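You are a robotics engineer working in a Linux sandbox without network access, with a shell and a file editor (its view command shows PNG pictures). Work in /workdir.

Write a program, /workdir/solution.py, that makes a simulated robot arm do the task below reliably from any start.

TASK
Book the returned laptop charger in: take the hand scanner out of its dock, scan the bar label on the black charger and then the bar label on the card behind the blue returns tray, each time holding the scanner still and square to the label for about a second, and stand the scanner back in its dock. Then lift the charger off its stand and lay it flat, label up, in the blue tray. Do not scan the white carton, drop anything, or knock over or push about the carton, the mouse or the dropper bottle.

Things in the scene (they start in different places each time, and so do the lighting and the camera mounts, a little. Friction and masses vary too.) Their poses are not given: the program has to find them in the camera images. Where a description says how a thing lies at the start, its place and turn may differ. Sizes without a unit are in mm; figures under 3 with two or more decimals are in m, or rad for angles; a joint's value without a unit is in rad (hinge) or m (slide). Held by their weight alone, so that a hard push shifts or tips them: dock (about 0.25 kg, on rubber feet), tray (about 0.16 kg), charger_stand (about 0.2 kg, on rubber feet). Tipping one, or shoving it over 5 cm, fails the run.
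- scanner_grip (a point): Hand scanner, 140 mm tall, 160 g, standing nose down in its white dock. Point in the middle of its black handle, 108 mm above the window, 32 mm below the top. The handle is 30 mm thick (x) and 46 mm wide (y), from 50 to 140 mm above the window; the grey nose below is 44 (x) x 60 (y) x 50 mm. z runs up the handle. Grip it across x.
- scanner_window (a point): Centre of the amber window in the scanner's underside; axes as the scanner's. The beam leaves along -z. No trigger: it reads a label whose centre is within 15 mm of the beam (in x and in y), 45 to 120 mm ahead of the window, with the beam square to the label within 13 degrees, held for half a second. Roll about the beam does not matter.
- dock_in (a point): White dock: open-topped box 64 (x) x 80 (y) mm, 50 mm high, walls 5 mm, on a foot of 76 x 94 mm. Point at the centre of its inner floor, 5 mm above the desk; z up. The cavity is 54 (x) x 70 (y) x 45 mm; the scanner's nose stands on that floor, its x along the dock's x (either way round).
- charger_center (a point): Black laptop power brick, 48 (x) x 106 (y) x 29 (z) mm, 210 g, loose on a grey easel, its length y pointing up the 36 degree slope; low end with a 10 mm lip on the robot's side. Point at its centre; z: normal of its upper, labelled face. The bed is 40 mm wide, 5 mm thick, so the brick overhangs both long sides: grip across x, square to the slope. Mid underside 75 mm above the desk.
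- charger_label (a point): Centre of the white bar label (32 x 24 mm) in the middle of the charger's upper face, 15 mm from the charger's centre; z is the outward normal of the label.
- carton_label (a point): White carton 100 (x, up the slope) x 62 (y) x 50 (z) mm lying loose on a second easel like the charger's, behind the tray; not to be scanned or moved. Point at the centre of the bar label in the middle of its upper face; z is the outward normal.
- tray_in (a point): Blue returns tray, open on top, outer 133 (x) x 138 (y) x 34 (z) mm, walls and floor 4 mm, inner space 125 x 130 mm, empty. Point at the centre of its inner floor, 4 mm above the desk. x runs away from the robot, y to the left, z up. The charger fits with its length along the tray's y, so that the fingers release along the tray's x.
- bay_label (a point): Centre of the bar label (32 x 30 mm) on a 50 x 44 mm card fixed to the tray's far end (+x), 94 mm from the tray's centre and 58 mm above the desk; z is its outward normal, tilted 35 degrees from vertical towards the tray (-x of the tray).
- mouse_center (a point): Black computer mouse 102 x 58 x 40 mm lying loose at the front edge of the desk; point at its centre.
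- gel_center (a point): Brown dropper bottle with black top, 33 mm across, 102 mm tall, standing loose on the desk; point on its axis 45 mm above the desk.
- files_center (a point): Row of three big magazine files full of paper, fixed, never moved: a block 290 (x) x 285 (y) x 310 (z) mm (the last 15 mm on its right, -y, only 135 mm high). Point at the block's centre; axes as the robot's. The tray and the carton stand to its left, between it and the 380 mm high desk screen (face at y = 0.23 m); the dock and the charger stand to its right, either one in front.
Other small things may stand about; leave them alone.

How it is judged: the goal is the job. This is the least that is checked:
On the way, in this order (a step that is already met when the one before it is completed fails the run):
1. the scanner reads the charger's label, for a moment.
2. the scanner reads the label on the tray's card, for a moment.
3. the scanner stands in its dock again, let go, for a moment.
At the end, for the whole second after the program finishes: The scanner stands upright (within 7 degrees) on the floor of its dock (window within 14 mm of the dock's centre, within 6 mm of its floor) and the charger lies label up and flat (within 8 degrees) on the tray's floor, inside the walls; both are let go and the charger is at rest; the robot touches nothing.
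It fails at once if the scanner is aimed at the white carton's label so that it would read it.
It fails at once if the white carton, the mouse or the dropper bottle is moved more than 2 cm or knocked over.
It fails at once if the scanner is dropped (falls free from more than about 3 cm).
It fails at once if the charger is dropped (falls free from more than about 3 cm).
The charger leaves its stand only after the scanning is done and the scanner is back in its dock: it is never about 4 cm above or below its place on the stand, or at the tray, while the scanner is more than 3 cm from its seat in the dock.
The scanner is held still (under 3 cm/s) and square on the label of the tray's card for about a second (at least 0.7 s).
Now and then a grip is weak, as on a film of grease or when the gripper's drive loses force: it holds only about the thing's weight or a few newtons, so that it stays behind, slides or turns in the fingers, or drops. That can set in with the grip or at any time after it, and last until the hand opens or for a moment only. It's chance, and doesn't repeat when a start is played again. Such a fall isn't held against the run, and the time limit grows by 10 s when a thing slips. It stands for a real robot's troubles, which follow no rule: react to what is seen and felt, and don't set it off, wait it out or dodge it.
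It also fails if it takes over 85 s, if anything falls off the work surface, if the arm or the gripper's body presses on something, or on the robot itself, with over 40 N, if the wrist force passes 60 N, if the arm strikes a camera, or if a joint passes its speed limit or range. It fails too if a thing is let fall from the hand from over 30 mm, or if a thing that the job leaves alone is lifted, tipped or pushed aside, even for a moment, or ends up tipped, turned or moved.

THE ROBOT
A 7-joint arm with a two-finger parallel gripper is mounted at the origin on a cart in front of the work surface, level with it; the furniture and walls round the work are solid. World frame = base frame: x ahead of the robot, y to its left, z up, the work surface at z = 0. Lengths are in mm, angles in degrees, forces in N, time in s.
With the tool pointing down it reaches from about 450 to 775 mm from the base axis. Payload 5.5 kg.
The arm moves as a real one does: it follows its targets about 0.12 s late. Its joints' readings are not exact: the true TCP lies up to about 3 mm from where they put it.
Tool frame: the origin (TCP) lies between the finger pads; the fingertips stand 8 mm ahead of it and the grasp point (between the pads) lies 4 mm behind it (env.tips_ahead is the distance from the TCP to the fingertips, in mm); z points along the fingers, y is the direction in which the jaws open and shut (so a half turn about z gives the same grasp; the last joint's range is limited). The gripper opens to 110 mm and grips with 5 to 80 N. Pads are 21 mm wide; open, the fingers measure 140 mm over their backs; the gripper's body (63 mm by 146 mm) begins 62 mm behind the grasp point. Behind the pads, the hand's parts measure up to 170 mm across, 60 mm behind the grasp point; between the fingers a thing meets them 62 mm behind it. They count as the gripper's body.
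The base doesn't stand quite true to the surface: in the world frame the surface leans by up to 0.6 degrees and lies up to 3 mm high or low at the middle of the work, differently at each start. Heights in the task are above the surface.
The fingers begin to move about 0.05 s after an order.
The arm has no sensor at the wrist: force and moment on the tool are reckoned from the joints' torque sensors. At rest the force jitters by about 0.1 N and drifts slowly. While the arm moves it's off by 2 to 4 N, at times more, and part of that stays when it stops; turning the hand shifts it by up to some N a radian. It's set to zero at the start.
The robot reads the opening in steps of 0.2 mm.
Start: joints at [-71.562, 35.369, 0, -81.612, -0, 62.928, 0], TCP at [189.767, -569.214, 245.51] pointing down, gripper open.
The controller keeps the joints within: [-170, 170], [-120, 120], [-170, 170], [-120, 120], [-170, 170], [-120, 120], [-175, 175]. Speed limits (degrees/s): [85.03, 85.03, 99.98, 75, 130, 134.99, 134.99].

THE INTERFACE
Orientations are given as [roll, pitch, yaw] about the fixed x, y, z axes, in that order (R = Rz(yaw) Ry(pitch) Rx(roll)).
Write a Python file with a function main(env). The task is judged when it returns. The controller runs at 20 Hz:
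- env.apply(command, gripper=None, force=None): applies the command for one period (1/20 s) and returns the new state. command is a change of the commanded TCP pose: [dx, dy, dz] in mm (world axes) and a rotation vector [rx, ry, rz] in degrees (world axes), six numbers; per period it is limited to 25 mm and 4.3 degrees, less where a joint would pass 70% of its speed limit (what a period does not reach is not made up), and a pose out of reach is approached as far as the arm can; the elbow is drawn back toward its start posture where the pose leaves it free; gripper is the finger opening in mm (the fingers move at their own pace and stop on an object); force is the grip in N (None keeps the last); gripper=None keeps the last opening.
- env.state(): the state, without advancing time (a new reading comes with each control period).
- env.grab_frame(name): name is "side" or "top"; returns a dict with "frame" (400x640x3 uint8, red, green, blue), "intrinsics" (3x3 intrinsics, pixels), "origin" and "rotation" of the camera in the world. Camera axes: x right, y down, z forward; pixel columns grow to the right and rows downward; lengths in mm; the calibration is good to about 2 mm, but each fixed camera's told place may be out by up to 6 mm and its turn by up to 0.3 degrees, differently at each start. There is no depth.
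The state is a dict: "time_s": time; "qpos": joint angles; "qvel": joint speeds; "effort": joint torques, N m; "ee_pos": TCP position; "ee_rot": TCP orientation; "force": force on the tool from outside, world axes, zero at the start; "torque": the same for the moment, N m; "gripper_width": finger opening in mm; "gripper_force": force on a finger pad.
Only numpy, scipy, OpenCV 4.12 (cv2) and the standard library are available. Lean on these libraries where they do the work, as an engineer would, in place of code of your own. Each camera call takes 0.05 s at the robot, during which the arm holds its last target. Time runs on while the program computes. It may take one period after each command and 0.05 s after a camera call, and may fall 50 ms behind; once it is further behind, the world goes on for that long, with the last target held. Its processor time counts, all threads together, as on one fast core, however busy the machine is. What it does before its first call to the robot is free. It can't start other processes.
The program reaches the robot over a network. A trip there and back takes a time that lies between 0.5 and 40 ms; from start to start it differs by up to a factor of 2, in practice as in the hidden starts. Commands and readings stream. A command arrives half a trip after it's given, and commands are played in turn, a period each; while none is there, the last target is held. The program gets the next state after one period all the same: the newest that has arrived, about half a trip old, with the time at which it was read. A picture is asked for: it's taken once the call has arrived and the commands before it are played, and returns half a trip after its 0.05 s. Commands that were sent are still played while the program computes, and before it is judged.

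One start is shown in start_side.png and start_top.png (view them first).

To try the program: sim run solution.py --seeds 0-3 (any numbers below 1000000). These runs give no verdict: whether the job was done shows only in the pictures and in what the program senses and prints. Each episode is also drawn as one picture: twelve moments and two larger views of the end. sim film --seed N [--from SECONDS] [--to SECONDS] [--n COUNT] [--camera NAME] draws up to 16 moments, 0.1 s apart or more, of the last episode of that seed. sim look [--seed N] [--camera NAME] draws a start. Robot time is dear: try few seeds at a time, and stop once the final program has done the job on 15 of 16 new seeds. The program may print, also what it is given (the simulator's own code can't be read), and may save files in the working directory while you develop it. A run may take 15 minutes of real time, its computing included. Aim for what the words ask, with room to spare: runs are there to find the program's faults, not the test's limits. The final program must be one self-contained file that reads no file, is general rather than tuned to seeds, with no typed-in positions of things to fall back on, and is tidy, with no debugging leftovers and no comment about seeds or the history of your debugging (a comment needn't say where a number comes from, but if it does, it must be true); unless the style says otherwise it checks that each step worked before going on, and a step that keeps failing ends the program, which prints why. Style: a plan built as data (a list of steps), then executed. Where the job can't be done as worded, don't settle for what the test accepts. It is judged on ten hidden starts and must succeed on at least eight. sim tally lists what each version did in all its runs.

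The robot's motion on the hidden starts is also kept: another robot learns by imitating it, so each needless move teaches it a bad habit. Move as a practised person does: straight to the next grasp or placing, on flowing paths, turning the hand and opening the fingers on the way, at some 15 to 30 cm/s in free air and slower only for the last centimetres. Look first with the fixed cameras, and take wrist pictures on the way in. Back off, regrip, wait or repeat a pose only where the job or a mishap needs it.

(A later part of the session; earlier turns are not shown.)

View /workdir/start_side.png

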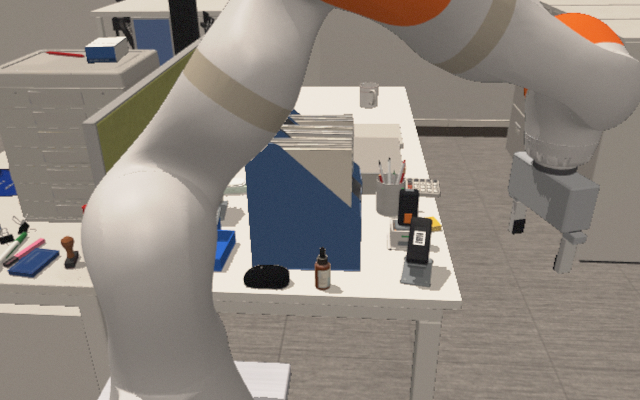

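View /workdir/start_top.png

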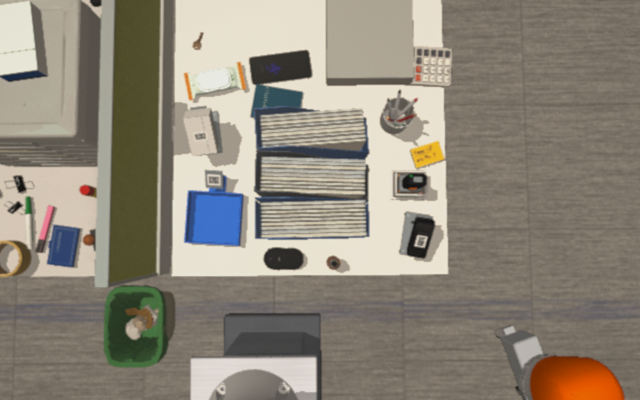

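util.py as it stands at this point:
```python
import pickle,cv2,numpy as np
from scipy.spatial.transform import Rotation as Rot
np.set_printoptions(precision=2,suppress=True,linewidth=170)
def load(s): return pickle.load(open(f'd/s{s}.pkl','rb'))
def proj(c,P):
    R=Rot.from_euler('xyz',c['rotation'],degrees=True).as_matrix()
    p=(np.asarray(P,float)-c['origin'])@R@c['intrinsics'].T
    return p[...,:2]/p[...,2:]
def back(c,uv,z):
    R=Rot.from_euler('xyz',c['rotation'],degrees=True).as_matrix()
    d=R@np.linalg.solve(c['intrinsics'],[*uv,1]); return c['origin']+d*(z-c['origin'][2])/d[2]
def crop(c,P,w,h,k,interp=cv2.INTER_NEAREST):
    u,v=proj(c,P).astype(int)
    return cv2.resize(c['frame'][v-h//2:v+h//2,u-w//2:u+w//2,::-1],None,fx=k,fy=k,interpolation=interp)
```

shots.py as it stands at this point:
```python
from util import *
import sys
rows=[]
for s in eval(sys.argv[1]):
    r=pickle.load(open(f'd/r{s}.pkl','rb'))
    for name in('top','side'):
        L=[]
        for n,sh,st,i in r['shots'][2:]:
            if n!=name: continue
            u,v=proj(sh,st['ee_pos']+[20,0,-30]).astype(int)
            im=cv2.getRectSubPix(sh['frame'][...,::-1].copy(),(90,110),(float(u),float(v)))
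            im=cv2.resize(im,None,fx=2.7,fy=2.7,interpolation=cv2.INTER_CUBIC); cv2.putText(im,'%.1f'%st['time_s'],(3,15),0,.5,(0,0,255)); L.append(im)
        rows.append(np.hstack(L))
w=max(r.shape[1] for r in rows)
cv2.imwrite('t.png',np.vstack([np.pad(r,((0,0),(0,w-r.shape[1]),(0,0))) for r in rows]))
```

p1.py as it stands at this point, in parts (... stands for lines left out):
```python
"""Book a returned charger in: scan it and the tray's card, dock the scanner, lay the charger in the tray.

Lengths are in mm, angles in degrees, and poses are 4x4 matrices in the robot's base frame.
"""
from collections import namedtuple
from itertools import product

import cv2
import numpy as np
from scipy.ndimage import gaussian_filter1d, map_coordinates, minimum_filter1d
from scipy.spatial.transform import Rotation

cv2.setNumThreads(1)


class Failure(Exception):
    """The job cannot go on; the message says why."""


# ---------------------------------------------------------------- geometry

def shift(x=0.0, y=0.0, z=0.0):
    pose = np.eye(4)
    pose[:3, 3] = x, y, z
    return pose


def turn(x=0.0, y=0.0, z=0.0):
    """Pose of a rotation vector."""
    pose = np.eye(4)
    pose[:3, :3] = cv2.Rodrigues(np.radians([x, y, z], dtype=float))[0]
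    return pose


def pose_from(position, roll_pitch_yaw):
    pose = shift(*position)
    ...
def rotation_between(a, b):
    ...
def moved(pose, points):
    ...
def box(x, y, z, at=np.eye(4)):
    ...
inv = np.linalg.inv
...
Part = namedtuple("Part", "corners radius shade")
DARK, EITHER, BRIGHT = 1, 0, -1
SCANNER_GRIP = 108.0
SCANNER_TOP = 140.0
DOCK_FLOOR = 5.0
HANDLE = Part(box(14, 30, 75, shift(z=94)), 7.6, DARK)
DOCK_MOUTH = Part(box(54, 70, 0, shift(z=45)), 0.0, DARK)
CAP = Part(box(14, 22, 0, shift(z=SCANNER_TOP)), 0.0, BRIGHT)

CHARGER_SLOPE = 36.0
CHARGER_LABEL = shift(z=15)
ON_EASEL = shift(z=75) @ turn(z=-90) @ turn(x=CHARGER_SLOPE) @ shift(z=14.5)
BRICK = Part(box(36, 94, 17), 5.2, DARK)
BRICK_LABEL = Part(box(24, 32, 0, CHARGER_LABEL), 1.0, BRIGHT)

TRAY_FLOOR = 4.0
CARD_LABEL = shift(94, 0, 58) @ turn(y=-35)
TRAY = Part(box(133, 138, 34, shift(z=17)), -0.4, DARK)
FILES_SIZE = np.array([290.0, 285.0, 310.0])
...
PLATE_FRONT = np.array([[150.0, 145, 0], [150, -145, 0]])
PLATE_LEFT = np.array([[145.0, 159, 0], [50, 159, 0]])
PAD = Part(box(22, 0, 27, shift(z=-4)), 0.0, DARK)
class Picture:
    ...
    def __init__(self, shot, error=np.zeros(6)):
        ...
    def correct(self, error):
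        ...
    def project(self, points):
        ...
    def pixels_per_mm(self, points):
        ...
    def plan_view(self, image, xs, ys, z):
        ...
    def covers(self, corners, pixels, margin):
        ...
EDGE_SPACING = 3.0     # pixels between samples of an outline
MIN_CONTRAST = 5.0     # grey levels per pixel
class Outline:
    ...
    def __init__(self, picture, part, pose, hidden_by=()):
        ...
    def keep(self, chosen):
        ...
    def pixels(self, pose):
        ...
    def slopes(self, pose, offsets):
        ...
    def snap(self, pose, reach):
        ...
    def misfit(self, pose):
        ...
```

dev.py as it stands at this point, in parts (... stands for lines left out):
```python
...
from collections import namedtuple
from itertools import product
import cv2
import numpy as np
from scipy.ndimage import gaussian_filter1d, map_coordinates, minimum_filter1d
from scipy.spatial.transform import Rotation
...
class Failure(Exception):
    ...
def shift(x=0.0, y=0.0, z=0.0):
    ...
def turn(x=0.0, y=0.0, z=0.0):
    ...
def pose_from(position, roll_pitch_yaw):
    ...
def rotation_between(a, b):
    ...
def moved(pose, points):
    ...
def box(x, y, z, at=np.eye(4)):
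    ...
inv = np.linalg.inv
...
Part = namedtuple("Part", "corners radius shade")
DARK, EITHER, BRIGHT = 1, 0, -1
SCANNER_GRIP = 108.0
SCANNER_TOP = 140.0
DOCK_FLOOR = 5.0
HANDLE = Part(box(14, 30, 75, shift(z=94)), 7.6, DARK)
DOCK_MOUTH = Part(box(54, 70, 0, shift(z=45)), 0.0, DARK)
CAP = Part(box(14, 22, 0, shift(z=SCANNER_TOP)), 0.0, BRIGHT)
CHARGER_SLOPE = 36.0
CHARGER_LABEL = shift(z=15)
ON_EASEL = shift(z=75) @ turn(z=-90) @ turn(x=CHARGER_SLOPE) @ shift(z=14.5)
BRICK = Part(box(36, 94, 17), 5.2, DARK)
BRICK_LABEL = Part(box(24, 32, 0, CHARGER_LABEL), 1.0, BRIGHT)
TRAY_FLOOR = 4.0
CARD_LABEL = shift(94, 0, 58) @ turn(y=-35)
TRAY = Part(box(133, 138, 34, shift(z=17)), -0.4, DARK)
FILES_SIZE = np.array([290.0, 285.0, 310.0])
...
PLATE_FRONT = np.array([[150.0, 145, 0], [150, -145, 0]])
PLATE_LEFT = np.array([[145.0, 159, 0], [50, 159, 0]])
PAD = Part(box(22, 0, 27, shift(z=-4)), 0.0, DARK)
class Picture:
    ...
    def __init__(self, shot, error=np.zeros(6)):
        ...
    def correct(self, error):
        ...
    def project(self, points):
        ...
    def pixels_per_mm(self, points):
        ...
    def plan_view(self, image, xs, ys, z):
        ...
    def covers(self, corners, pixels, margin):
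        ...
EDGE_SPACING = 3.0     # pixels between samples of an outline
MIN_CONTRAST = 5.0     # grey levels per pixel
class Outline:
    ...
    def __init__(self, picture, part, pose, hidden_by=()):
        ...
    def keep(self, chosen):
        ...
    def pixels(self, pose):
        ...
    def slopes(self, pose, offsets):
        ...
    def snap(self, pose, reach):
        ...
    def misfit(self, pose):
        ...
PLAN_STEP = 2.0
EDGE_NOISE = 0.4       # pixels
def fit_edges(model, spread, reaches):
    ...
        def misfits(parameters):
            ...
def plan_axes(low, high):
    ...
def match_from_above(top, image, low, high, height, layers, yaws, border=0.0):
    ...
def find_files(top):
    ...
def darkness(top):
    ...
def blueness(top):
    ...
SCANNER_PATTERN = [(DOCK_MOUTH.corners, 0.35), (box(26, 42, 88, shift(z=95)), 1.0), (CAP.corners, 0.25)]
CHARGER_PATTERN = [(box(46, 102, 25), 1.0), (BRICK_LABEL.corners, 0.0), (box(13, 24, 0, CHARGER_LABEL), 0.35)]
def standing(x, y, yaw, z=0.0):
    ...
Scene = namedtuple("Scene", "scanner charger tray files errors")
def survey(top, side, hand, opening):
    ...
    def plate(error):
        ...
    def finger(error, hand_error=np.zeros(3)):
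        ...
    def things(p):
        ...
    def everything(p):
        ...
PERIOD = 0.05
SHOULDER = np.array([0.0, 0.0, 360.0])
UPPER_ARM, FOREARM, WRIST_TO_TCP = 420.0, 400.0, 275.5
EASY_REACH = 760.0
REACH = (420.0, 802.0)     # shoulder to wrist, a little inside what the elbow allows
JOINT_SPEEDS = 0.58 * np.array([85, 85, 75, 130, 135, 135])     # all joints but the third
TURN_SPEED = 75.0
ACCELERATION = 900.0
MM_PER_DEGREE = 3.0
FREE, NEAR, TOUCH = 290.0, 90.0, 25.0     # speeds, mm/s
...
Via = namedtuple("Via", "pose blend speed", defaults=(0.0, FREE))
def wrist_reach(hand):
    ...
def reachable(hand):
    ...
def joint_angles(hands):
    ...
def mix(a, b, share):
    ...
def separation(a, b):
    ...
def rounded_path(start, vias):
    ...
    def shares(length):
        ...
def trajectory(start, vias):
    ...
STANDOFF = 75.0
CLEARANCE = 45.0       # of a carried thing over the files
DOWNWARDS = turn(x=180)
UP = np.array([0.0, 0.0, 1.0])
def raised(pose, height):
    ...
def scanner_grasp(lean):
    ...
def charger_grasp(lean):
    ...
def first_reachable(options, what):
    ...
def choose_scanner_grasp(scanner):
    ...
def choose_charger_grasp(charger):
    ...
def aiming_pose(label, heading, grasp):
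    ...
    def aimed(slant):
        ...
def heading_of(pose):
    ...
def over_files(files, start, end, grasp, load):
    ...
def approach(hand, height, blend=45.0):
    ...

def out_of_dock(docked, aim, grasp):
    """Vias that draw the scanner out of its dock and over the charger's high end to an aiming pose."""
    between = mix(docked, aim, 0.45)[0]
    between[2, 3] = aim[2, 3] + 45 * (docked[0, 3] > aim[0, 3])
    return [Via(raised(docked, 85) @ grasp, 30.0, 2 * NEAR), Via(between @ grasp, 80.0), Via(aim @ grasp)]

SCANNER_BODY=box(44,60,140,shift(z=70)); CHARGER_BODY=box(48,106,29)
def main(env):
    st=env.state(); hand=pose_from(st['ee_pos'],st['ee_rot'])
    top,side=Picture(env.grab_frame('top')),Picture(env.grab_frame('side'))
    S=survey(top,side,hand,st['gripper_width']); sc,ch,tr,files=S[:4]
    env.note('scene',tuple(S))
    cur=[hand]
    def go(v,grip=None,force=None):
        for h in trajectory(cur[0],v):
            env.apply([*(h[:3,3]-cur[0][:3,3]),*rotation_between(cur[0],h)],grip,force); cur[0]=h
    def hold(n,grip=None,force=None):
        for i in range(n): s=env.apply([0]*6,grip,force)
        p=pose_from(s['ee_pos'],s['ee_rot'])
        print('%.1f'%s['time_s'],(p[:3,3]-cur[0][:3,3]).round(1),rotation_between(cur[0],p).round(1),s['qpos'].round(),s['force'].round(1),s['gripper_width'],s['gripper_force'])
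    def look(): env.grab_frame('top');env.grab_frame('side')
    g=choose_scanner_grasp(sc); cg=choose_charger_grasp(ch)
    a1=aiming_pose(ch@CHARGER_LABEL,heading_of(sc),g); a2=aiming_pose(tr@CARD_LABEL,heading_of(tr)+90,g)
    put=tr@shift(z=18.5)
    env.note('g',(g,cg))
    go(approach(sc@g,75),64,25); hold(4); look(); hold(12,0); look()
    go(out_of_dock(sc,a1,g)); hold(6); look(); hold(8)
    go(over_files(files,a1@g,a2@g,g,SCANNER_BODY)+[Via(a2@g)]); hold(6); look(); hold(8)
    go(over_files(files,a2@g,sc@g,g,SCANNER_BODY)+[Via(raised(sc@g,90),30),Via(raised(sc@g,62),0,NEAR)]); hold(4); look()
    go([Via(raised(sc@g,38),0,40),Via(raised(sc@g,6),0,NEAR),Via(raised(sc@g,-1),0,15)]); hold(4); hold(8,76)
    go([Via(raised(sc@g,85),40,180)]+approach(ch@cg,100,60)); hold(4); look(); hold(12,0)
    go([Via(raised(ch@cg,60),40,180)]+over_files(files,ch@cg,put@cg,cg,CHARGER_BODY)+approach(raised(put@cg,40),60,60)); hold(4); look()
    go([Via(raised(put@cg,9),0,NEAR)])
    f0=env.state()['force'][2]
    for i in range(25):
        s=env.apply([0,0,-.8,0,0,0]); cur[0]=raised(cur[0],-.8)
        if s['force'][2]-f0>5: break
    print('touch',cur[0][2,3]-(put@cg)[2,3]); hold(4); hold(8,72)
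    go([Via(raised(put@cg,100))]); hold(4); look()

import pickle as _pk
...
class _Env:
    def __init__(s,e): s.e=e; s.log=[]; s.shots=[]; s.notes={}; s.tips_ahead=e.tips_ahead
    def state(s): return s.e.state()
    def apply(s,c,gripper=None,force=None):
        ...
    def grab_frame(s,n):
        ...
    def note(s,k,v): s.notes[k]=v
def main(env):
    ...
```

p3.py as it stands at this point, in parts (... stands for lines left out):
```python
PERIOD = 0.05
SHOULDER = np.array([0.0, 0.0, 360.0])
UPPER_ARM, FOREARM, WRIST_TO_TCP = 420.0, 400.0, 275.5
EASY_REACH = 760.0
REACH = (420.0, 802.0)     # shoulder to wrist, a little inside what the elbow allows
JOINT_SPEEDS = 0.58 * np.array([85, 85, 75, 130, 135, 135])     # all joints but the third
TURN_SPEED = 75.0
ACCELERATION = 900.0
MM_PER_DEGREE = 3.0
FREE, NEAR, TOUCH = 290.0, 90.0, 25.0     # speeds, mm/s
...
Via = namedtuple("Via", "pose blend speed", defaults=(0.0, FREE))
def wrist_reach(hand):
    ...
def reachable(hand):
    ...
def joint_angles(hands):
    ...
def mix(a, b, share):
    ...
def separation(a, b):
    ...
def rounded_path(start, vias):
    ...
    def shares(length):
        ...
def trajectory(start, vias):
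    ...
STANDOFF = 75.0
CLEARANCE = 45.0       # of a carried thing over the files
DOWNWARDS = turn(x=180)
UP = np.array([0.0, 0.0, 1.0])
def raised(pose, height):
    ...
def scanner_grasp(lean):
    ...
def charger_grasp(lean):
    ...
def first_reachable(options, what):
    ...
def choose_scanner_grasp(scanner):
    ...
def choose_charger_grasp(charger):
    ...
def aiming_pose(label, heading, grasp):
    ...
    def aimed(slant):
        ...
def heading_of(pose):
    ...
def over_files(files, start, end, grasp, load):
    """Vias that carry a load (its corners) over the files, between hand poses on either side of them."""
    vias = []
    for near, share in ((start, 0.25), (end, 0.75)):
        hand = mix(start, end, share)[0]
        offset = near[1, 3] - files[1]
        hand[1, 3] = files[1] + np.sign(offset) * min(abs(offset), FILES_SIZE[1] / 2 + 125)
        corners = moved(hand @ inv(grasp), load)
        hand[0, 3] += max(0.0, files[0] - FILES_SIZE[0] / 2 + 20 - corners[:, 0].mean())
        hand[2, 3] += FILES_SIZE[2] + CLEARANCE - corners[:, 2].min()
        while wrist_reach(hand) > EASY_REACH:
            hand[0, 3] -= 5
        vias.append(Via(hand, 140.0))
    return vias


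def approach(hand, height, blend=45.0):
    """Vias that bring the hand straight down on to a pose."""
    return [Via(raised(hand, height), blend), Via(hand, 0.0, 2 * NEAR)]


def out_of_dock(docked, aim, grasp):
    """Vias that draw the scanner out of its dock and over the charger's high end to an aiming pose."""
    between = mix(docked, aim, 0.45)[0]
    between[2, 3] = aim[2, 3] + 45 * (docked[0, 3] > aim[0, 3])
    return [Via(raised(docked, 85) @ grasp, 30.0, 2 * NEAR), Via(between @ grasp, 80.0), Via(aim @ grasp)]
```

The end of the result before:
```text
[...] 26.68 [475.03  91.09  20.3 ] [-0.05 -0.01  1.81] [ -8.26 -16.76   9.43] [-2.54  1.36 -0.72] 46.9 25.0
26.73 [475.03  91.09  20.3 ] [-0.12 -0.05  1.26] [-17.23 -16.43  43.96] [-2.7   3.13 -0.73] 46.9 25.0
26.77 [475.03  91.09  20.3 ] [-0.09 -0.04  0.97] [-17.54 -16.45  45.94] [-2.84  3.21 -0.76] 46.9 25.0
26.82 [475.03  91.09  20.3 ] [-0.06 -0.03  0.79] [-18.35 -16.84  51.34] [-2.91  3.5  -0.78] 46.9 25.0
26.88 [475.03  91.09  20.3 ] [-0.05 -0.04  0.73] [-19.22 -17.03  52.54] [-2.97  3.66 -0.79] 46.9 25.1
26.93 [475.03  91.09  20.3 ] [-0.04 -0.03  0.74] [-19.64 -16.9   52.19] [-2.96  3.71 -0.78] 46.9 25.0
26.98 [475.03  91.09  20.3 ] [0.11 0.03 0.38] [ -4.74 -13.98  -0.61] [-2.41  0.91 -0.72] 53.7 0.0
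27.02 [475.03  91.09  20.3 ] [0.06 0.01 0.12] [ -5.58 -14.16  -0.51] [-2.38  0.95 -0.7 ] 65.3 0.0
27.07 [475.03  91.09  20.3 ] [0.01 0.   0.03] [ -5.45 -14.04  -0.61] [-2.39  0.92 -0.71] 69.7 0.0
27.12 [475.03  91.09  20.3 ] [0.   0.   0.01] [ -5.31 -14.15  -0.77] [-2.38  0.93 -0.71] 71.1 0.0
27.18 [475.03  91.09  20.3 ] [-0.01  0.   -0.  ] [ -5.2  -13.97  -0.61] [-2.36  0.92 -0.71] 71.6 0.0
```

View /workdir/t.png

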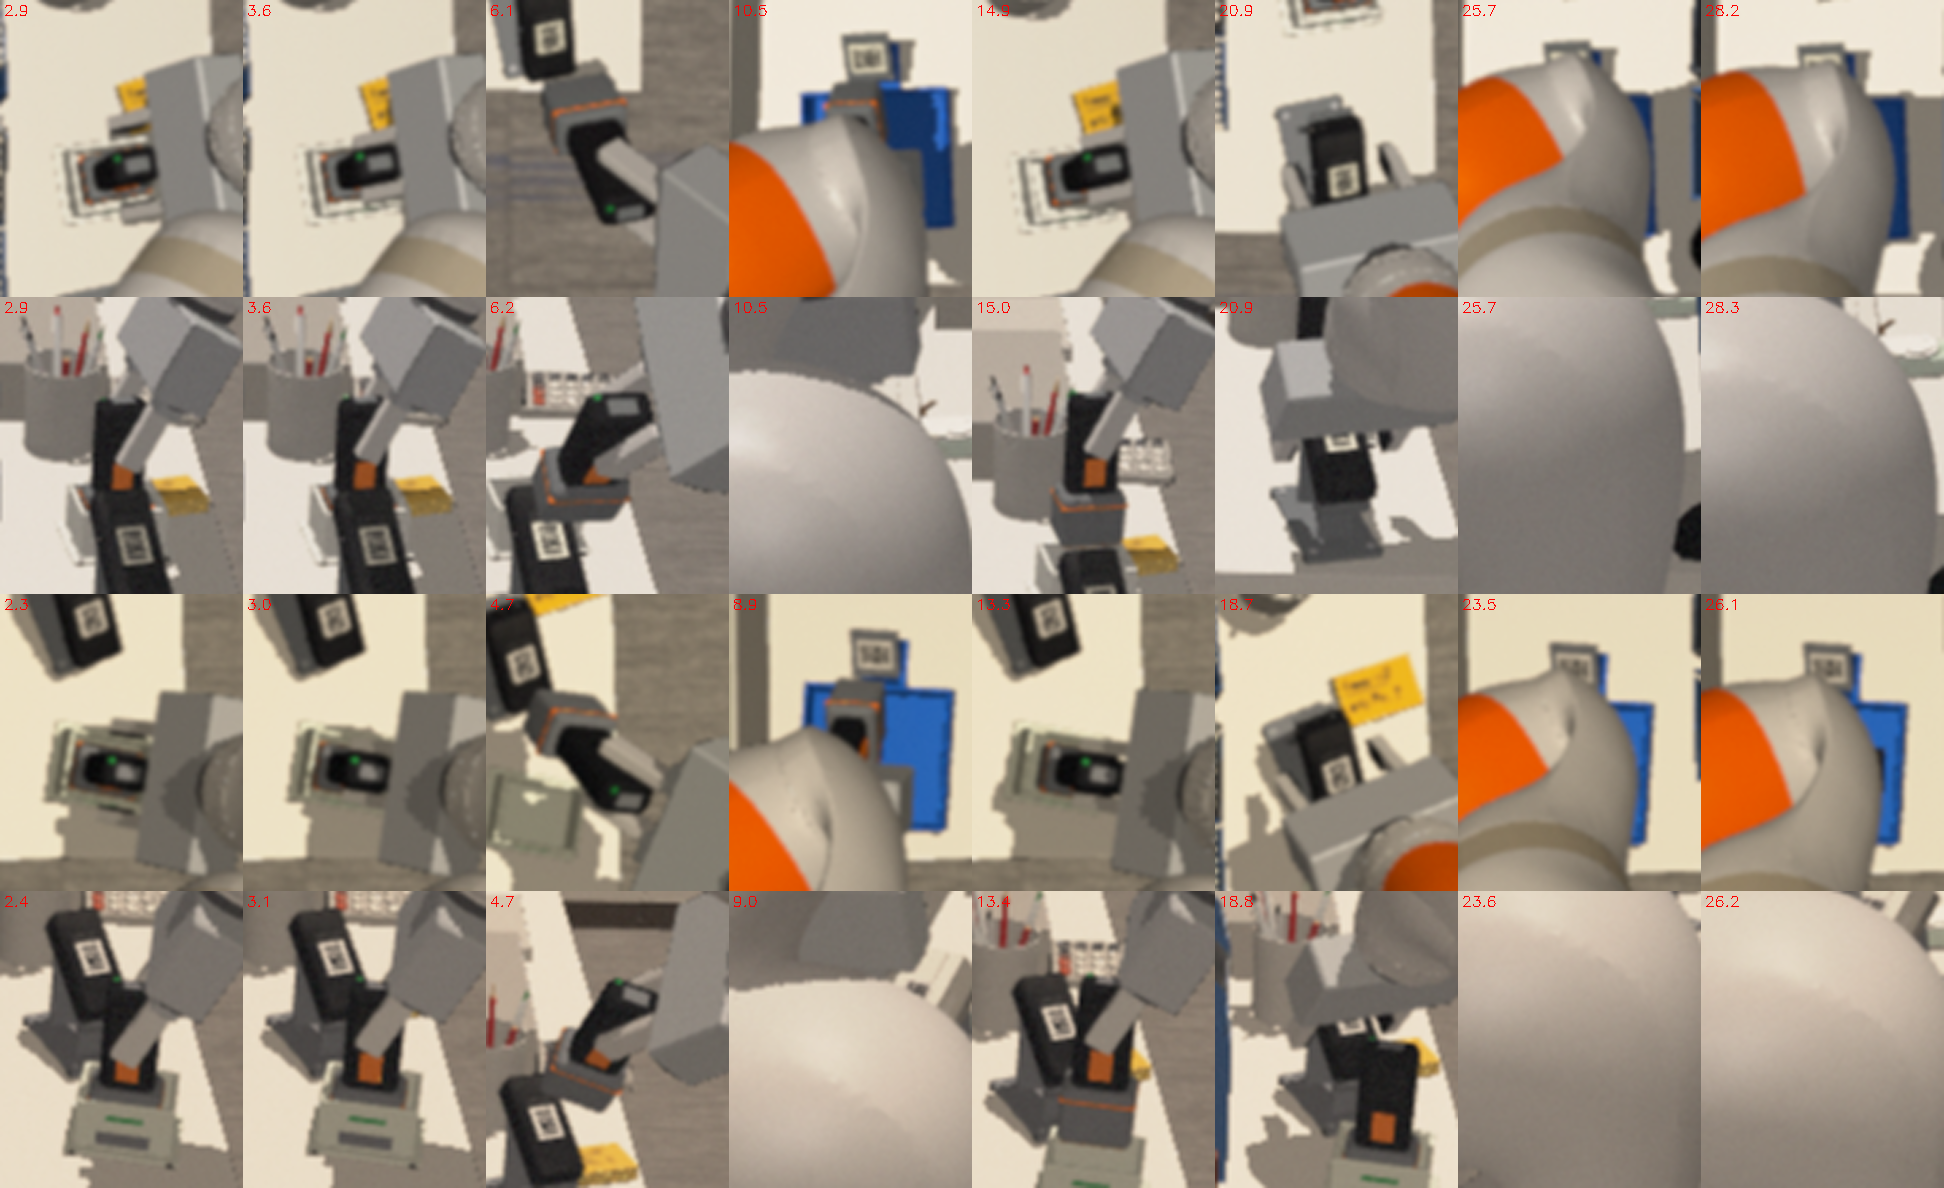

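```bash
cd /workdir; cat > face.py <<'E'
from util import *
exec(''.join(open(f'p{i}.py').read() for i in (1,2,3)))
L=[]
for s in (0,1):
    r=pickle.load(open(f'd/r{s}.pkl','rb')); S=r['notes']['scene']; g=r['notes']['g'][0]
    for idx,x in ((11,-22),(11,-17),(7,-22),(6,22)):
        n,sh,st,i=r['shots'][idx]; p=Picture(sh,S[4][n]); T=pose_from(st['ee_pos'],st['ee_rot'])@inv(g)
        Z,Y=np.meshgrid(np.arange(150,-10,-.2),np.arange(45,-45,-.2),indexing='ij')
        uv=p.project(moved(T,np.dstack([Z*0+x,Y,Z]))).astype('f4')
        im=cv2.remap(sh['frame'][...,::-1].copy(),uv[...,0],uv[...,1],cv2.INTER_CUBIC); im=(255*(im/255)**.7).astype('u1')
        for z in range(0,150,10): cv2.line(im,(0,(150-z)*5),(40,(150-z)*5),(0,0,255)); cv2.putText(im,str(z),(3,(150-z)*5),0,.5,(0,0,255))
        for y in range(-40,41,10): cv2.line(im,((45-y)*5,780),((45-y)*5,800),(0,0,255))
        cv2.line(im,(225,0),(225,800),(0,255,0)); L.append(im)
cv2.imwrite('t.png',np.vstack([np.hstack(L[:4]),np.hstack(L[4:])]))
E
python3 face.py
```

View /workdir/t.png

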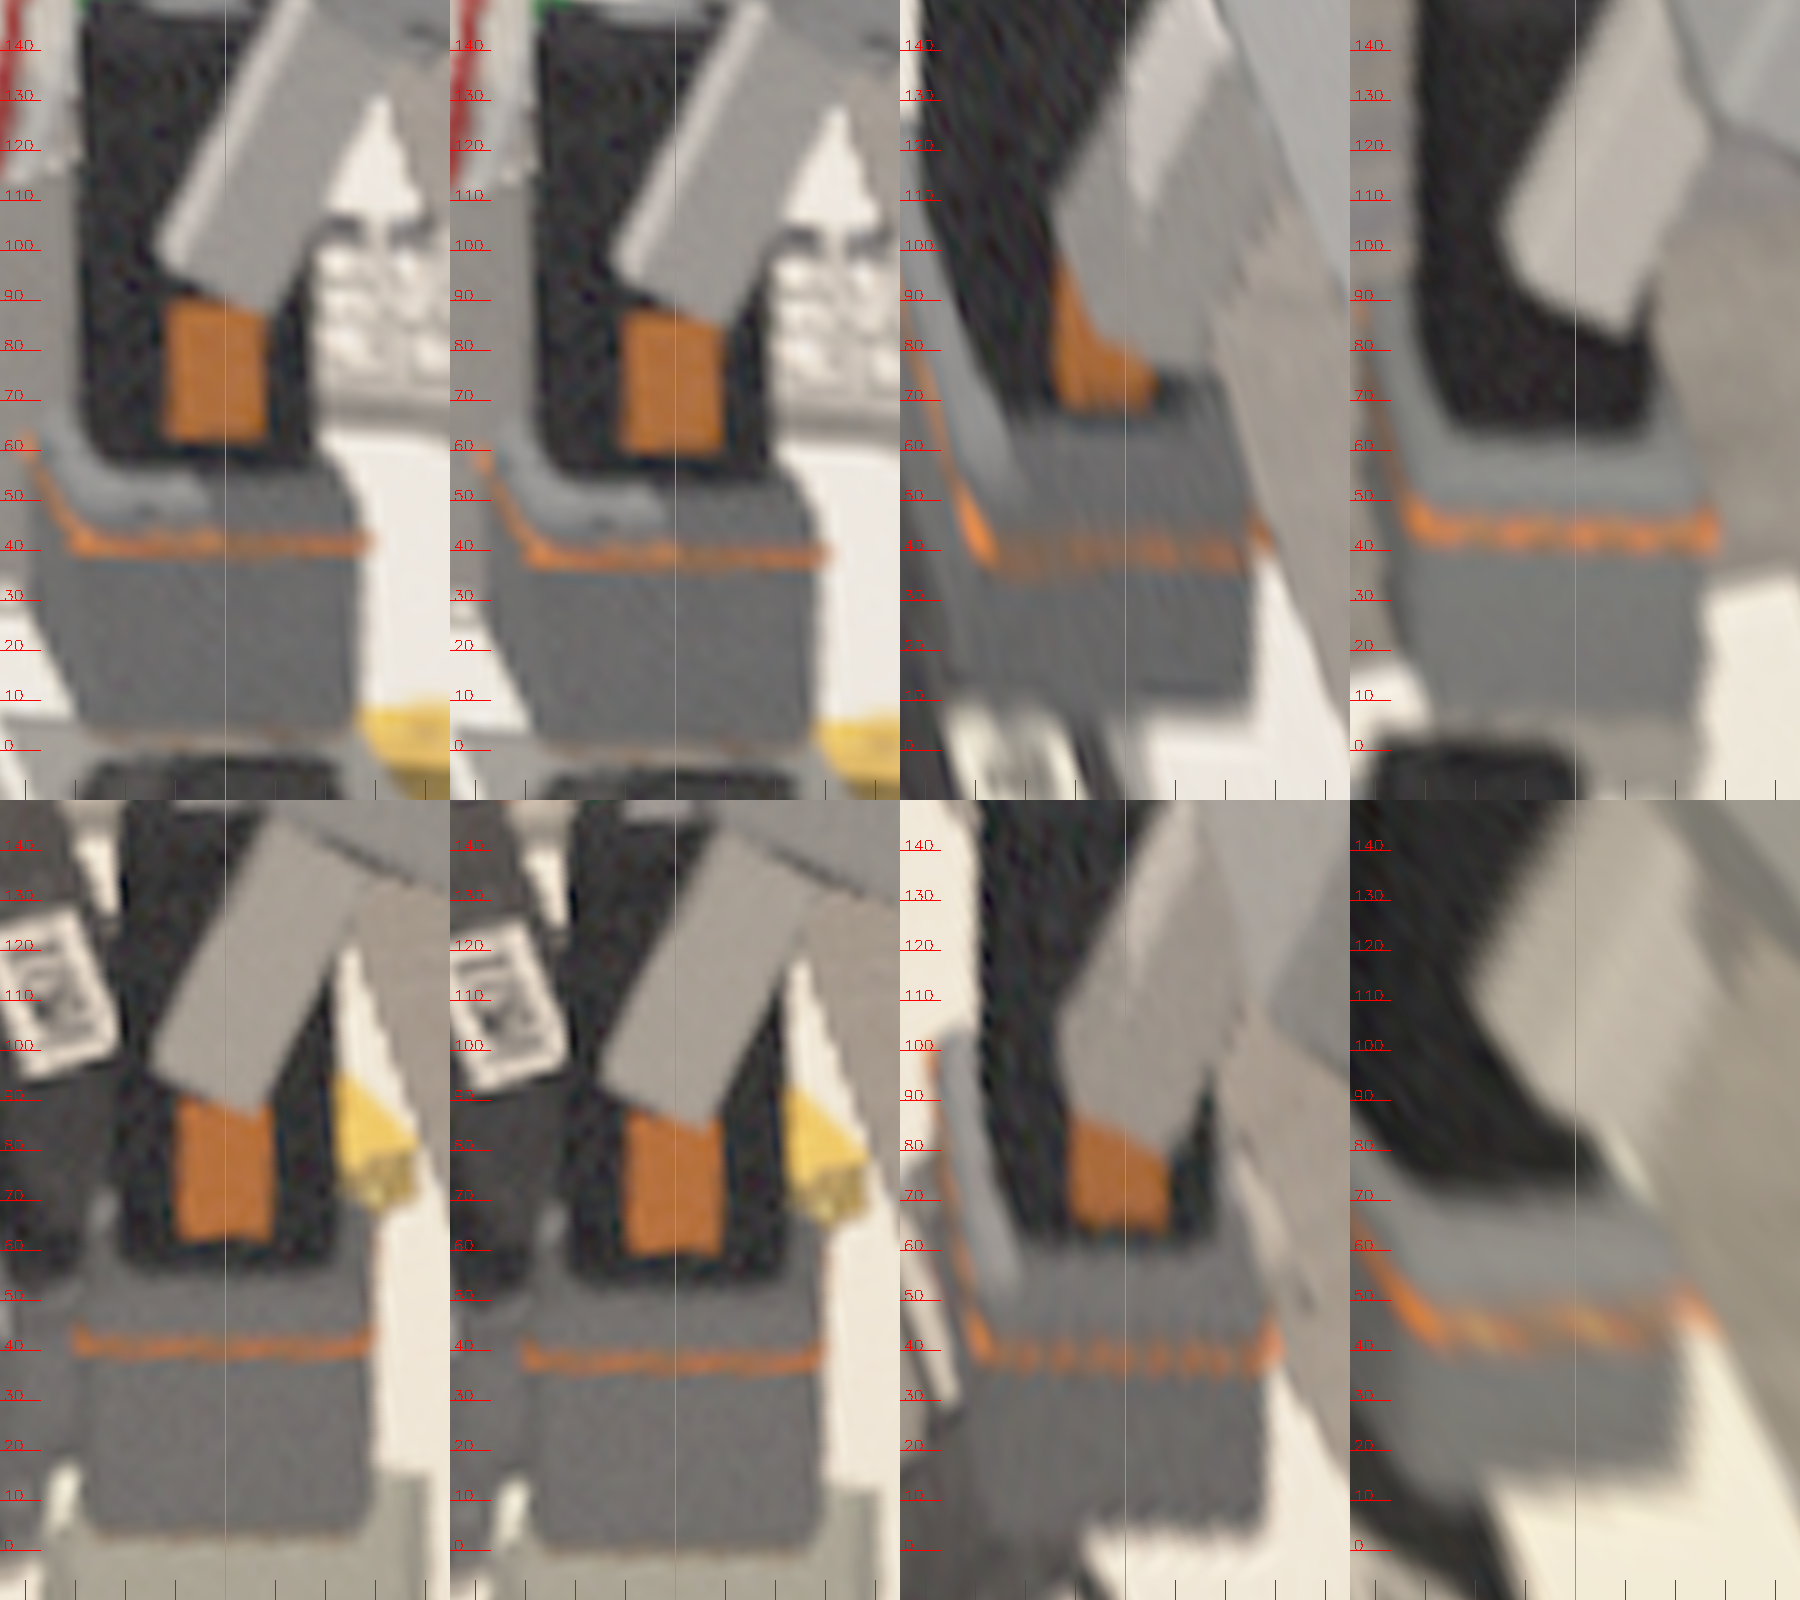

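```bash
cd /workdir; python3 - <<'E'
s=open('p1.py').read()
s=s.replace("from collections import namedtuple","from collections import Counter, deque, namedtuple").replace(", minimum_filter1d","")
s=s.replace("CHARGER_SLOPE = 36.0\n","SCANNER_BODY = box(44, 60, SCANNER_TOP, shift(z=SCANNER_TOP / 2))\n\nCHARGER_SLOPE = 36.0\nCHARGER_BODY = box(48, 106, 29)\n").replace("BRIGHT)\n\nSCANNER_BODY","BRIGHT)\nSCANNER_BODY")
s=s.replace('''    """The job cannot go on; the message says why."""
''','''    """The job cannot go on; the message says why."""


class Mishap(Exception):
    """A step did not work, but may be tried again."""


class Lost(Mishap):
    """The thing is not in the fingers, or not where it was put."""


class Slipped(Mishap):
    """The scanner has slid or turned in the fingers."""
''')
open('p1.py','w').write(s)
E
cat > p2b.py <<'E'


def orange_marks():
    """Points on the scanner's orange band and trigger, each with two plain points beside it and its face's normal."""
    marks = [((22.3 * side, y, 41), (0, 0, 7), (0, 0, -7), (side, 0, 0)) for side in (-1, 1) for y in range(-28, 29, 4)]
    marks += [((x, 30.3 * side, 41), (0, 0, 7), (0, 0, -7), (0, side, 0)) for side in (-1, 1) for x in range(-20, 21, 4)]
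    marks += [((-17, 8 * side, z), (0, 5 * side, 0), (0, 8 * side, 0), (-1, 0, 0)) for side in (-1, 1) for z in (64, 69, 74, 79)]
    marks += [((-17, y, 63), (0, 0, -6), (0, 0, -9), (-1, 0, 0)) for y in (-6, 0, 6)]
    point, first, second, normal = np.array(marks, float).transpose(1, 0, 2)
    return np.stack([point, point + first, point + second]), normal


ORANGE_MARKS, ORANGE_NORMALS = orange_marks()


def slip_pose(sideways, upwards, angle):
    """The scanner's displacement between the pads, in its own frame, taken at its orange band."""
    return shift(0, sideways, upwards + 41) @ turn(x=angle) @ shift(z=-41)


def orange_scores(pictures, scanner, slips):
    """How well the orange marks show for each slip (sideways, upwards, angle) from the scanner's pose."""
    sin, cos = np.sin(np.radians(slips[:, 2, None, None])), np.cos(np.radians(slips[:, 2, None, None]))
    total = np.zeros(len(slips))
    for picture, orange in pictures:
        eye = moved(inv(scanner), picture.pose[:3, 3])
        x, y, z = np.moveaxis(ORANGE_MARKS[:, ORANGE_NORMALS @ eye > 0.05 * np.linalg.norm(eye)] - [0, 0, 41], -1, 0)
        points = np.stack(np.broadcast_arrays(x, y * cos - z * sin + slips[:, 0, None, None],
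                                              y * sin + z * cos + slips[:, 1, None, None] + 41), axis=-1)
        uv = picture.project(moved(scanner, points.reshape(-1, 3))).astype(np.float32).reshape(len(slips), -1, 2)
        seen = cv2.remap(orange, uv, None, cv2.INTER_LINEAR).reshape(points.shape[:3])
        total += np.tanh(np.clip(seen[:, 0] - seen[:, 1:].max(1), 0, None) / 0.12).sum(1)
    return total


def measure_slip(pictures, scanner):
    """How the held scanner is displaced from its expected pose; none unless the pictures clearly show it."""
    def grid(*axes):
        return np.array(list(product(*axes)), float)

    def orange(picture, blur):
        red, green, blue = cv2.split(cv2.GaussianBlur(picture.colour, (0, 0), blur))
        return (2 * red - green - blue) / (red + green + blue + 60)

    def refined(slip):
        for step in (2.0, 1.0, 0.5):
            slips = slip + step * grid(*[range(-2, 3)] * 3)
            scores = orange_scores(sharp, scanner, slips)
            slip = slips[np.argmax(scores)]
        return scores.max(), slip

    sharp, soft = ([(picture, orange(picture, blur)) for picture in pictures] for blur in (0.5, 0.9))
    held_score, held = refined(np.zeros(3))
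    side, up, angle = grid(range(-12, 13, 6), range(-42, 19, 3), range(-42, 43, 4)).T
    arm = SCANNER_GRIP - 41 - np.minimum(up, 0) / 2
    slips = np.column_stack([side + arm * np.sin(np.radians(angle)), up + arm * (1 - np.cos(np.radians(angle))), angle])
    best_score, best = refined(slips[np.argmax(orange_scores(soft, scanner, slips))])
    print("   slip", round(held_score, 1), held, round(best_score, 1), best.round(1)) #DEV
    if best_score > max(1.3 * held_score, 7):
        return best
    return held if held_score > 15 else np.zeros(3)


def find_again(top, side, scene, thing):
    """Pose of the scanner or the charger after it has left the hand, or None if it is not seen."""
    if thing == "scanner":
        home, pattern, height = scene.scanner, SCANNER_PATTERN, 130
        parts = {"top": (top, HANDLE), "cap": (top, CAP), "side": (side, HANDLE)}
        rests = [(home[:2, 3] - 80, home[:2, 3] + 80, shift(z=home[2, 3]), heading_of(home) + np.arange(-10, 11, 5))]
    else:
        home, pattern, height = scene.charger, CHARGER_PATTERN, 15
        parts = {"top": (top, BRICK), "label": (top, BRICK_LABEL), "side": (side, BRICK), "side label": (side, BRICK_LABEL)}
        tray = scene.tray
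        rests = [(home[:2, 3] - 100, home[:2, 3] + 100, ON_EASEL, heading_of(home) + 90 + np.arange(-10, 11, 5)),
                 (tray[:2, 3] - 110, tray[:2, 3] + 110, shift(z=tray[2, 3] + TRAY_FLOOR + 14.5), range(-90, 90, 10))]
    matches = []
    for low, high, rest, yaws in rests:
        layers = [(moved(rest, corners), shade) for corners, shade in pattern]
        place, score = match_from_above(top, darkness(top), low, high, rest[2, 3] + height, layers, yaws, 4)
        matches.append((score, standing(*place) @ rest))
    score, rough = max(matches, key=lambda match: match[0])
    if rough[1, 3] > scene.files[1] + FILES_SIZE[1] / 2:
        parts = {name: view for name, view in parts.items() if view[0] is top}

    def posed(p):
        return shift(*p[:3]) @ rough @ turn(*p[3:])

    p, fitting = fit_edges(lambda p: {name: (*view, posed(p), ()) for name, view in parts.items()},
                           np.array([6.0, 6.0, 1.5, 1.0, 1.0, 6.0]), (3, 2, 1.5))
    print("   again", thing, [round(float(m[0]), 2) for m in matches], posed(p)[:3, 3].round(1), p.round(1), fitting) #DEV
    return posed(p) if score > 0.55 and fitting["top"] > 0.4 else None
E
cat > p4.py <<'E'


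# ---------------------------------------------------------------- the arm

CARRY_GRIP = 35.0
SET_DOWN_GRIP = 10.0     # light enough for a thing to slide in the fingers before it is pressed hard
TOUCH_FORCE = 6.0
CRASH_FORCE = 30.0


class Arm:
    """Streams paths to the controller and watches the grip and the wrist force meanwhile."""

    def __init__(self, env):
        self.env = env
        self.state = env.state()
        self.target = self.pose
        self.opening = self.grip = None
        self.least_width = None     # while holding a thing: the opening below which it is gone
        self.forces = deque([self.state["force"]], maxlen=10)

    @property
    def pose(self):
        return pose_from(self.state["ee_pos"], self.state["ee_rot"])

    @property
    def width(self):
        return self.state["gripper_width"]

    def tick(self, target=None):
        """One control period; returns the force that has newly come on the hand."""
        target = self.target if target is None else target
        command = [*(target[:3, 3] - self.target[:3, 3]), *rotation_between(self.target, target)]
        self.state = self.env.apply(command, self.opening, self.grip)
        self.target = target
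        push = self.state["force"] - np.median(self.forces, axis=0)
        self.forces.append(self.state["force"])
        return push

    def watch_grip(self):
        if self.least_width and self.width < self.least_width:
            self.least_width = None
            raise Lost("it has left the fingers")

    def wait(self, seconds):
        for _ in range(round(seconds / PERIOD)):
            self.tick()
            self.watch_grip()

    def follow(self, vias, until_touch=False):
        """Move through the vias; with until_touch, stop where something is felt below and say whether it was."""
        path = list(trajectory(self.target, vias))
        for index, target in enumerate(path + [path[-1]] * 2 * until_touch):
            push = self.tick(target)
            if until_touch and push[2] > TOUCH_FORCE:
                self.tick(self.pose)
                return True
            if np.linalg.norm(push) > CRASH_FORCE:
                self.tick(path[max(index - 6, 0)])
                raise Failure("the hand has run into something")
            self.watch_grip()
        return False

    def settle(self, tolerance=1.5):
        """Wait for the arm to catch up with its target, and make up what the controller cut short."""
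        for _ in range(3):
            for _ in range(8):
                if separation(self.pose, self.target) < tolerance:
                    return
                self.wait(PERIOD)
            goal, self.target = self.target, self.pose
            self.follow([Via(goal, 0.0, NEAR)])
        raise Failure("the arm cannot reach its target")

    def close_on(self, thickness):
        self.opening, self.grip = 0.0, CARRY_GRIP
        for _ in range(12):
            before = self.width
            self.tick()
            if abs(self.width - before) < 0.5 and self.width < thickness + 4:
                break
        if abs(self.width - thickness) > 4:
            raise Lost(f"the fingers closed to {self.width:.0f} mm instead of {thickness:.0f}")
        self.least_width = thickness - 6

    def open_to(self, opening):
        self.opening, self.grip, self.least_width = opening, CARRY_GRIP, None
        for _ in range(20):
            self.tick()
            if self.width > opening - 12:
                return
        raise Failure("the fingers do not open")


# ---------------------------------------------------------------- the steps

SCAN_TIME = 1.1
ABOVE_DOCK = 88.0
FINGERTIPS = box(21, 100, 0, shift(z=8))
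Thing = namedtuple("Thing", "body thickness opening choose_grasp")
THINGS = {"scanner": Thing(SCANNER_BODY, 30.0, 66.0, choose_scanner_grasp),
          "charger": Thing(CHARGER_BODY, 48.0, 78.0, choose_charger_grasp)}


class Job:
    """What is known of the scene and of the thing in hand, and the actions that the plan is made of."""

    def __init__(self, env):
        self.env = env
        self.arm = Arm(env)
        self.scene = self.errors = None
        self.places = {}          # where the scanner and the charger were last seen or put
        self.thing = None         # the one that was last reached for
        self.grasp = np.eye(4)    # the hand in the held thing's frame
        self.load = FINGERTIPS
        self.way_out = []         # vias that the next move starts with
        self.seat = None          # the scanner's pose in its dock

    def look(self):
        return [Picture(self.env.grab_frame(name), self.scene.errors[name] if self.scene else np.zeros(6))
                for name in ("top", "side")]

    def travel(self, way_in):
        """One flowing move: out of the last place, over the files if they are in the way, and in."""
        start = self.way_out[-1].pose if self.way_out else self.arm.target
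        vias = self.way_out + over_files(self.scene.files, start, way_in[0].pose, self.grasp, self.load) + way_in
        self.way_out = []
        self.arm.follow(vias)

    def let_go(self, opening):
        self.arm.open_to(opening)
        self.grasp, self.load = np.eye(4), FINGERTIPS
        self.way_out = [Via(raised(self.arm.target, 75), 35.0, 2 * NEAR)]

    def slip(self):
        """The held scanner's displacement in the fingers; the grasp is brought up to date with it."""
        slip = slip_pose(*measure_slip(self.look(), self.arm.target @ inv(self.grasp)))
        nose_shift, beam_shift = slip[1:3, 3], moved(slip, [0, 0, -STANDOFF])[1]
        if abs(nose_shift[0]) > 3.5 or abs(nose_shift[1]) > 6 or abs(beam_shift) > 8:
            self.grasp = inv(slip) @ self.grasp
            return slip
        return None

    def survey(self):
        self.scene = survey(*self.look(), self.arm.pose, self.arm.width)
        self.places = {"scanner": self.scene.scanner, "charger": self.scene.charger}
        self.seat = self.scene.scanner
        self.env.note('scene', tuple(self.scene)) #DEV

    def pick(self, name):
        thing, place = THINGS[name], self.places[name]
        self.thing = name
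        grasp = thing.choose_grasp(place)
        self.arm.opening = thing.opening
        self.travel(approach(place @ grasp, 75 if name == "scanner" else 100))
        self.arm.settle(3.0)
        self.way_out = [Via(raised(place @ grasp, 80), 30.0, 2 * NEAR)]
        self.arm.close_on(thing.thickness)
        self.grasp, self.load = grasp, thing.body
        self.env.note(name, grasp) #DEV

    def scan(self, name):
        if name == "charger":
            aim = aiming_pose(self.places["charger"] @ CHARGER_LABEL, heading_of(self.seat), self.grasp)
            self.travel(past_charger(self.seat, aim, self.grasp) + [Via(aim @ self.grasp)])
        else:
            aim = aiming_pose(self.scene.tray @ CARD_LABEL, heading_of(self.scene.tray) + 90, self.grasp)
            self.travel([Via(aim @ self.grasp)])
        self.arm.settle()
        self.arm.wait(SCAN_TIME - 0.2)
        slip = self.slip()
        if slip is not None and not still_reads(slip):
            raise Slipped("the scanner has slipped off its aim")

    def dock(self):
        """Stand the scanner in its dock; a slip first seen here casts doubt on the scan before."""
        in_doubt = False
        for offset in (0, 3, -3):
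            seat = self.seat @ shift(x=offset)
            for _ in range(3):
                self.travel([Via(raised(seat, ABOVE_DOCK + 50) @ self.grasp, 60.0)][:self.far_from(seat)]
                            + [Via(raised(seat, ABOVE_DOCK) @ self.grasp)])
                self.arm.settle()
                slip = self.slip()
                if slip is None:
                    break
                in_doubt |= not offset and not still_reads(slip)
            hand = seat @ self.grasp
            self.arm.grip = SET_DOWN_GRIP
            self.arm.follow([Via(raised(hand, 56), 0.0, 2 * NEAR), Via(raised(hand, 4), 0.0, NEAR),
                             Via(raised(hand, -4), 0.0, TOUCH)], until_touch=True)
            print("   dock touch", round(self.arm.target[2, 3] - hand[2, 3], 1)) #DEV
            if self.arm.target[2, 3] - hand[2, 3] < 25:
                self.let_go(THINGS["scanner"].opening)
                self.places["scanner"] = seat
                self.scan_in_doubt = in_doubt
                return
            self.arm.grip = CARRY_GRIP
        raise Failure("the scanner catches on the dock's rim")

    def far_from(self, pose):
        return np.linalg.norm((self.arm.target - pose @ self.grasp)[:2, 3]) > 100

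    def lay_in_tray(self):
        hand = self.scene.tray @ shift(z=TRAY_FLOOR + 14.5) @ self.grasp
        self.travel([Via(raised(hand, 130), 60.0), Via(raised(hand, 45), 0.0, 2 * NEAR)])
        self.arm.grip = SET_DOWN_GRIP
        self.arm.follow([Via(raised(hand, 7), 0.0, NEAR), Via(raised(hand, -7), 0.0, TOUCH)], until_touch=True)
        print("   tray touch", round(self.arm.target[2, 3] - hand[2, 3], 1)) #DEV
        self.let_go(72.0)

    def withdraw(self):
        self.travel([Via(lookout(self.arm.target))])
        self.arm.settle(10.0)

    def check_tray(self):
        place = find_again(*self.look(), self.scene, "charger")
        if place is None or not in_tray(place, self.scene.tray):
            raise Lost("the charger is not lying flat in the tray")

    def find(self):
        self.let_go(THINGS[self.thing].opening)
        self.arm.wait(0.3)
        place = find_again(*self.look(), self.scene, self.thing)
        if place is None:
            self.withdraw()
            place = find_again(*self.look(), self.scene, self.thing)
        if place is None:
            raise Failure(f"the {self.thing} has fallen where it cannot be picked up")
        self.places[self.thing] = place


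# ---------------------------------------------------------------- the plan

Step = namedtuple("Step", "name action arguments", defaults=((),))

TAKE_SCANNER = Step("take the scanner", Job.pick, ("scanner",))
SCAN_CARD = Step("scan the tray's card", Job.scan, ("card",))
DOCK_SCANNER = Step("dock the scanner", Job.dock)
TAKE_CHARGER = Step("take the charger", Job.pick, ("charger",))
LAY_CHARGER = Step("lay the charger in the tray", Job.lay_in_tray)
FIND = Step("find what was lost", Job.find)

PLAN = [
    Step("survey the desk", Job.survey),
    TAKE_SCANNER,
    Step("scan the charger", Job.scan, ("charger",)),
    SCAN_CARD,
    DOCK_SCANNER,
    TAKE_CHARGER,
    LAY_CHARGER,
    Step("withdraw", Job.withdraw),
    Step("check the tray", Job.check_tray),
]
ATTEMPTS = 3


def remedy(job, step, mishap):
    if isinstance(mishap, Slipped):
        return [DOCK_SCANNER, TAKE_SCANNER, step]
    take = TAKE_SCANNER if job.thing == "scanner" else TAKE_CHARGER
    return [FIND, take] + [step] * (step is not take)


def main(env):
    job, steps, failures = Job(env), deque(PLAN), Counter()
    while steps:
        step = steps.popleft()
        print("%.1f" % job.arm.state["time_s"], step.name) #DEV
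        try:
            step.action(job, *step.arguments)
        except Mishap as mishap:
            failures[step.name] += 1
            print(f"{step.name}: {mishap}")
            if failures[step.name] == ATTEMPTS:
                print(f"Giving up: '{step.name}' has failed {ATTEMPTS} times.")
                return
            steps.extendleft(reversed(remedy(job, step, mishap)))
        except Failure as failure:
            print(f"Giving up at '{step.name}': {failure}.")
            return
    print("The charger is booked in.")
E
python3 - <<'E'
s=open('p3.py').read()
s=s.replace('''    vias = []
    for near, share''','''    vias = []
    if (start[1, 3] - files[1]) * (end[1, 3] - files[1]) > 0:
        return vias
    for near, share''')
s=s[:s.index('def out_of_dock')]+'''def past_charger(seat, aim, grasp):
    """Via that takes the scanner from above its dock over the charger's high end, if that is in the way."""
    between = mix(seat, aim, 0.45)[0]
    between[2, 3] = aim[2, 3] + 55 * (seat[0, 3] > aim[0, 3])
    return [Via(between @ grasp, 80.0)]


def lookout(hand):
    """The hand upright and drawn back to the desk's front edge, where it hides nothing from the cameras."""
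    y = hand[1, 3]
    jaws = np.degrees(np.arctan2(hand[1, 1], hand[0, 1]))
    return standing(np.sqrt(max(365 ** 2 - y ** 2, 250 ** 2)), y, jaws + 90, max(hand[2, 3], 320)) @ DOWNWARDS


def still_reads(slip):
    """Whether a scanner aimed at a label is still well on it after this slip."""
    _, sideways, ahead = moved(inv(slip), [0, 0, -STANDOFF])
    return abs(sideways) < 8 and 55 < -ahead < 105 and slip[2, 2] > np.cos(np.radians(6))


def in_tray(charger, tray):
    corners = moved(inv(tray) @ charger, CHARGER_BODY)
    return np.all(np.abs(corners[:, :2]) < [66, 68]) and charger[2, 2] > np.cos(np.radians(6))
'''
open('p3.py','w').write(s)
E
cat > mk.sh <<'E'
cat p1.py p2.py p2b.py p3.py p4.py wrap.py > dev.py
E
sh mk.sh
cat > sl.py <<'E'
from util import *
import time
exec(''.join(open(f'p{i}.py').read() for i in (1,2,'2b',3)))
for s in (0,1):
    r=pickle.load(open(f'd/r{s}.pkl','rb')); S=r['notes']['scene']; g=r['notes']['g'][0]
    for idx in (6,8,10):
        P=[Picture(sh,S[4][n]) for n,sh,st,i in r['shots'][idx:idx+2]]; st=r['shots'][idx][2]
        T=pose_from(st['ee_pos'],st['ee_rot'])@inv(g)
        for sl in (np.eye(4),shift(z=-20),shift(z=108)@turn(x=20)@shift(z=-118)):
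            t=time.process_time(); m=measure_slip(P,T@inv(sl)); print(s,idx,(inv(sl)@slip_pose(*m))[:3,3],'%.3f'%(time.process_time()-t))
E
python3 sl.py
```

```text
   slip 41.2 [1.  1.  1.5] 41.3 [0.8 1.  1.5]
0 6 [0.   2.07 1.01] 0.197
   slip 9.3 [ 4.5 -6.   1. ] 41.0 [  0.7 -19.5   1. ]
0 6 [0.   1.37 0.55] 0.190
   slip 9.2 [ 6. -7.  3.] 32.2 [26.8 -4.3 20. ]
0 6 [0.   0.79 0.85] 0.129
   slip 11.2 [ 1.  2. -7.] 12.2 [ -0.1  -4.  -17. ]
0 8 [0. 0. 0.] 0.221
   slip 9.4 [-4.  -5.5  1. ] 12.0 [  0.8 -22.8 -15. ]
0 8 [ 0.  0. 20.] 0.195
   slip 10.7 [ 7.   3.  -5.5] 22.9 [-29.7  11.  -38. ]
0 8 [  0.   -81.8   53.82] 0.220
   slip 38.5 [0.5 0.  1. ] 38.5 [0.8 0.5 1. ]
0 10 [0.   1.22 0.01] 0.221
   slip 11.1 [ 4. -7.  7.] 38.7 [  0.7 -19.5   0.5]
0 10 [0.   1.01 0.55] 0.209
   slip 10.9 [ 7. -5. -7.] 37.5 [26.8 -4.8 20. ]
0 10 [0.   0.61 0.38] 0.210
   slip 36.1 [ 0.  -0.5  3.5] 36.1 [-0.5 -0.6  3. ]
1 6 [ 0.    2.5  -0.42] 0.189
   slip 5.3 [ 2. -7.  4.] 36.2 [ -0.4 -20.6   3.5]
1 6 [ 0.   2.1 -0.5] 0.176
   slip 8.0 [ 5. -6.  1.] 35.1 [27.2 -5.5 24.5]
1 6 [ 0.    3.95 -0.25] 0.188
   slip 19.7 [3.5 1.5 6. ] 20.5 [-20.5   9.  -32.5]
1 8 [0.   7.79 1.72] 0.206
   slip 17.4 [-5. -7.  5.] 19.8 [-16.9 -14.1 -29. ]
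1 8 [ 0.   -1.43 13.16] 0.208
   slip 18.7 [ 6.5 -1.  -4. ] 25.2 [-20.1  -0.  -36. ]
1 8 [  0.   -75.85  38.97] 0.207
   slip 27.1 [1.  0.5 4. ] 27.0 [0.8 0.5 2. ]
1 10 [0.   3.86 0.6 ] 0.115
   slip 8.6 [ 4.  -6.5  7. ] 27.2 [  0.7 -20.    3. ]
1 10 [0.   2.85 0.1 ] 0.125
   slip 9.2 [ 7. -4. -7.] 28.0 [28.1 -5.5 22.5]
1 10 [ 0.    3.39 -0.7 ] 0.132
```

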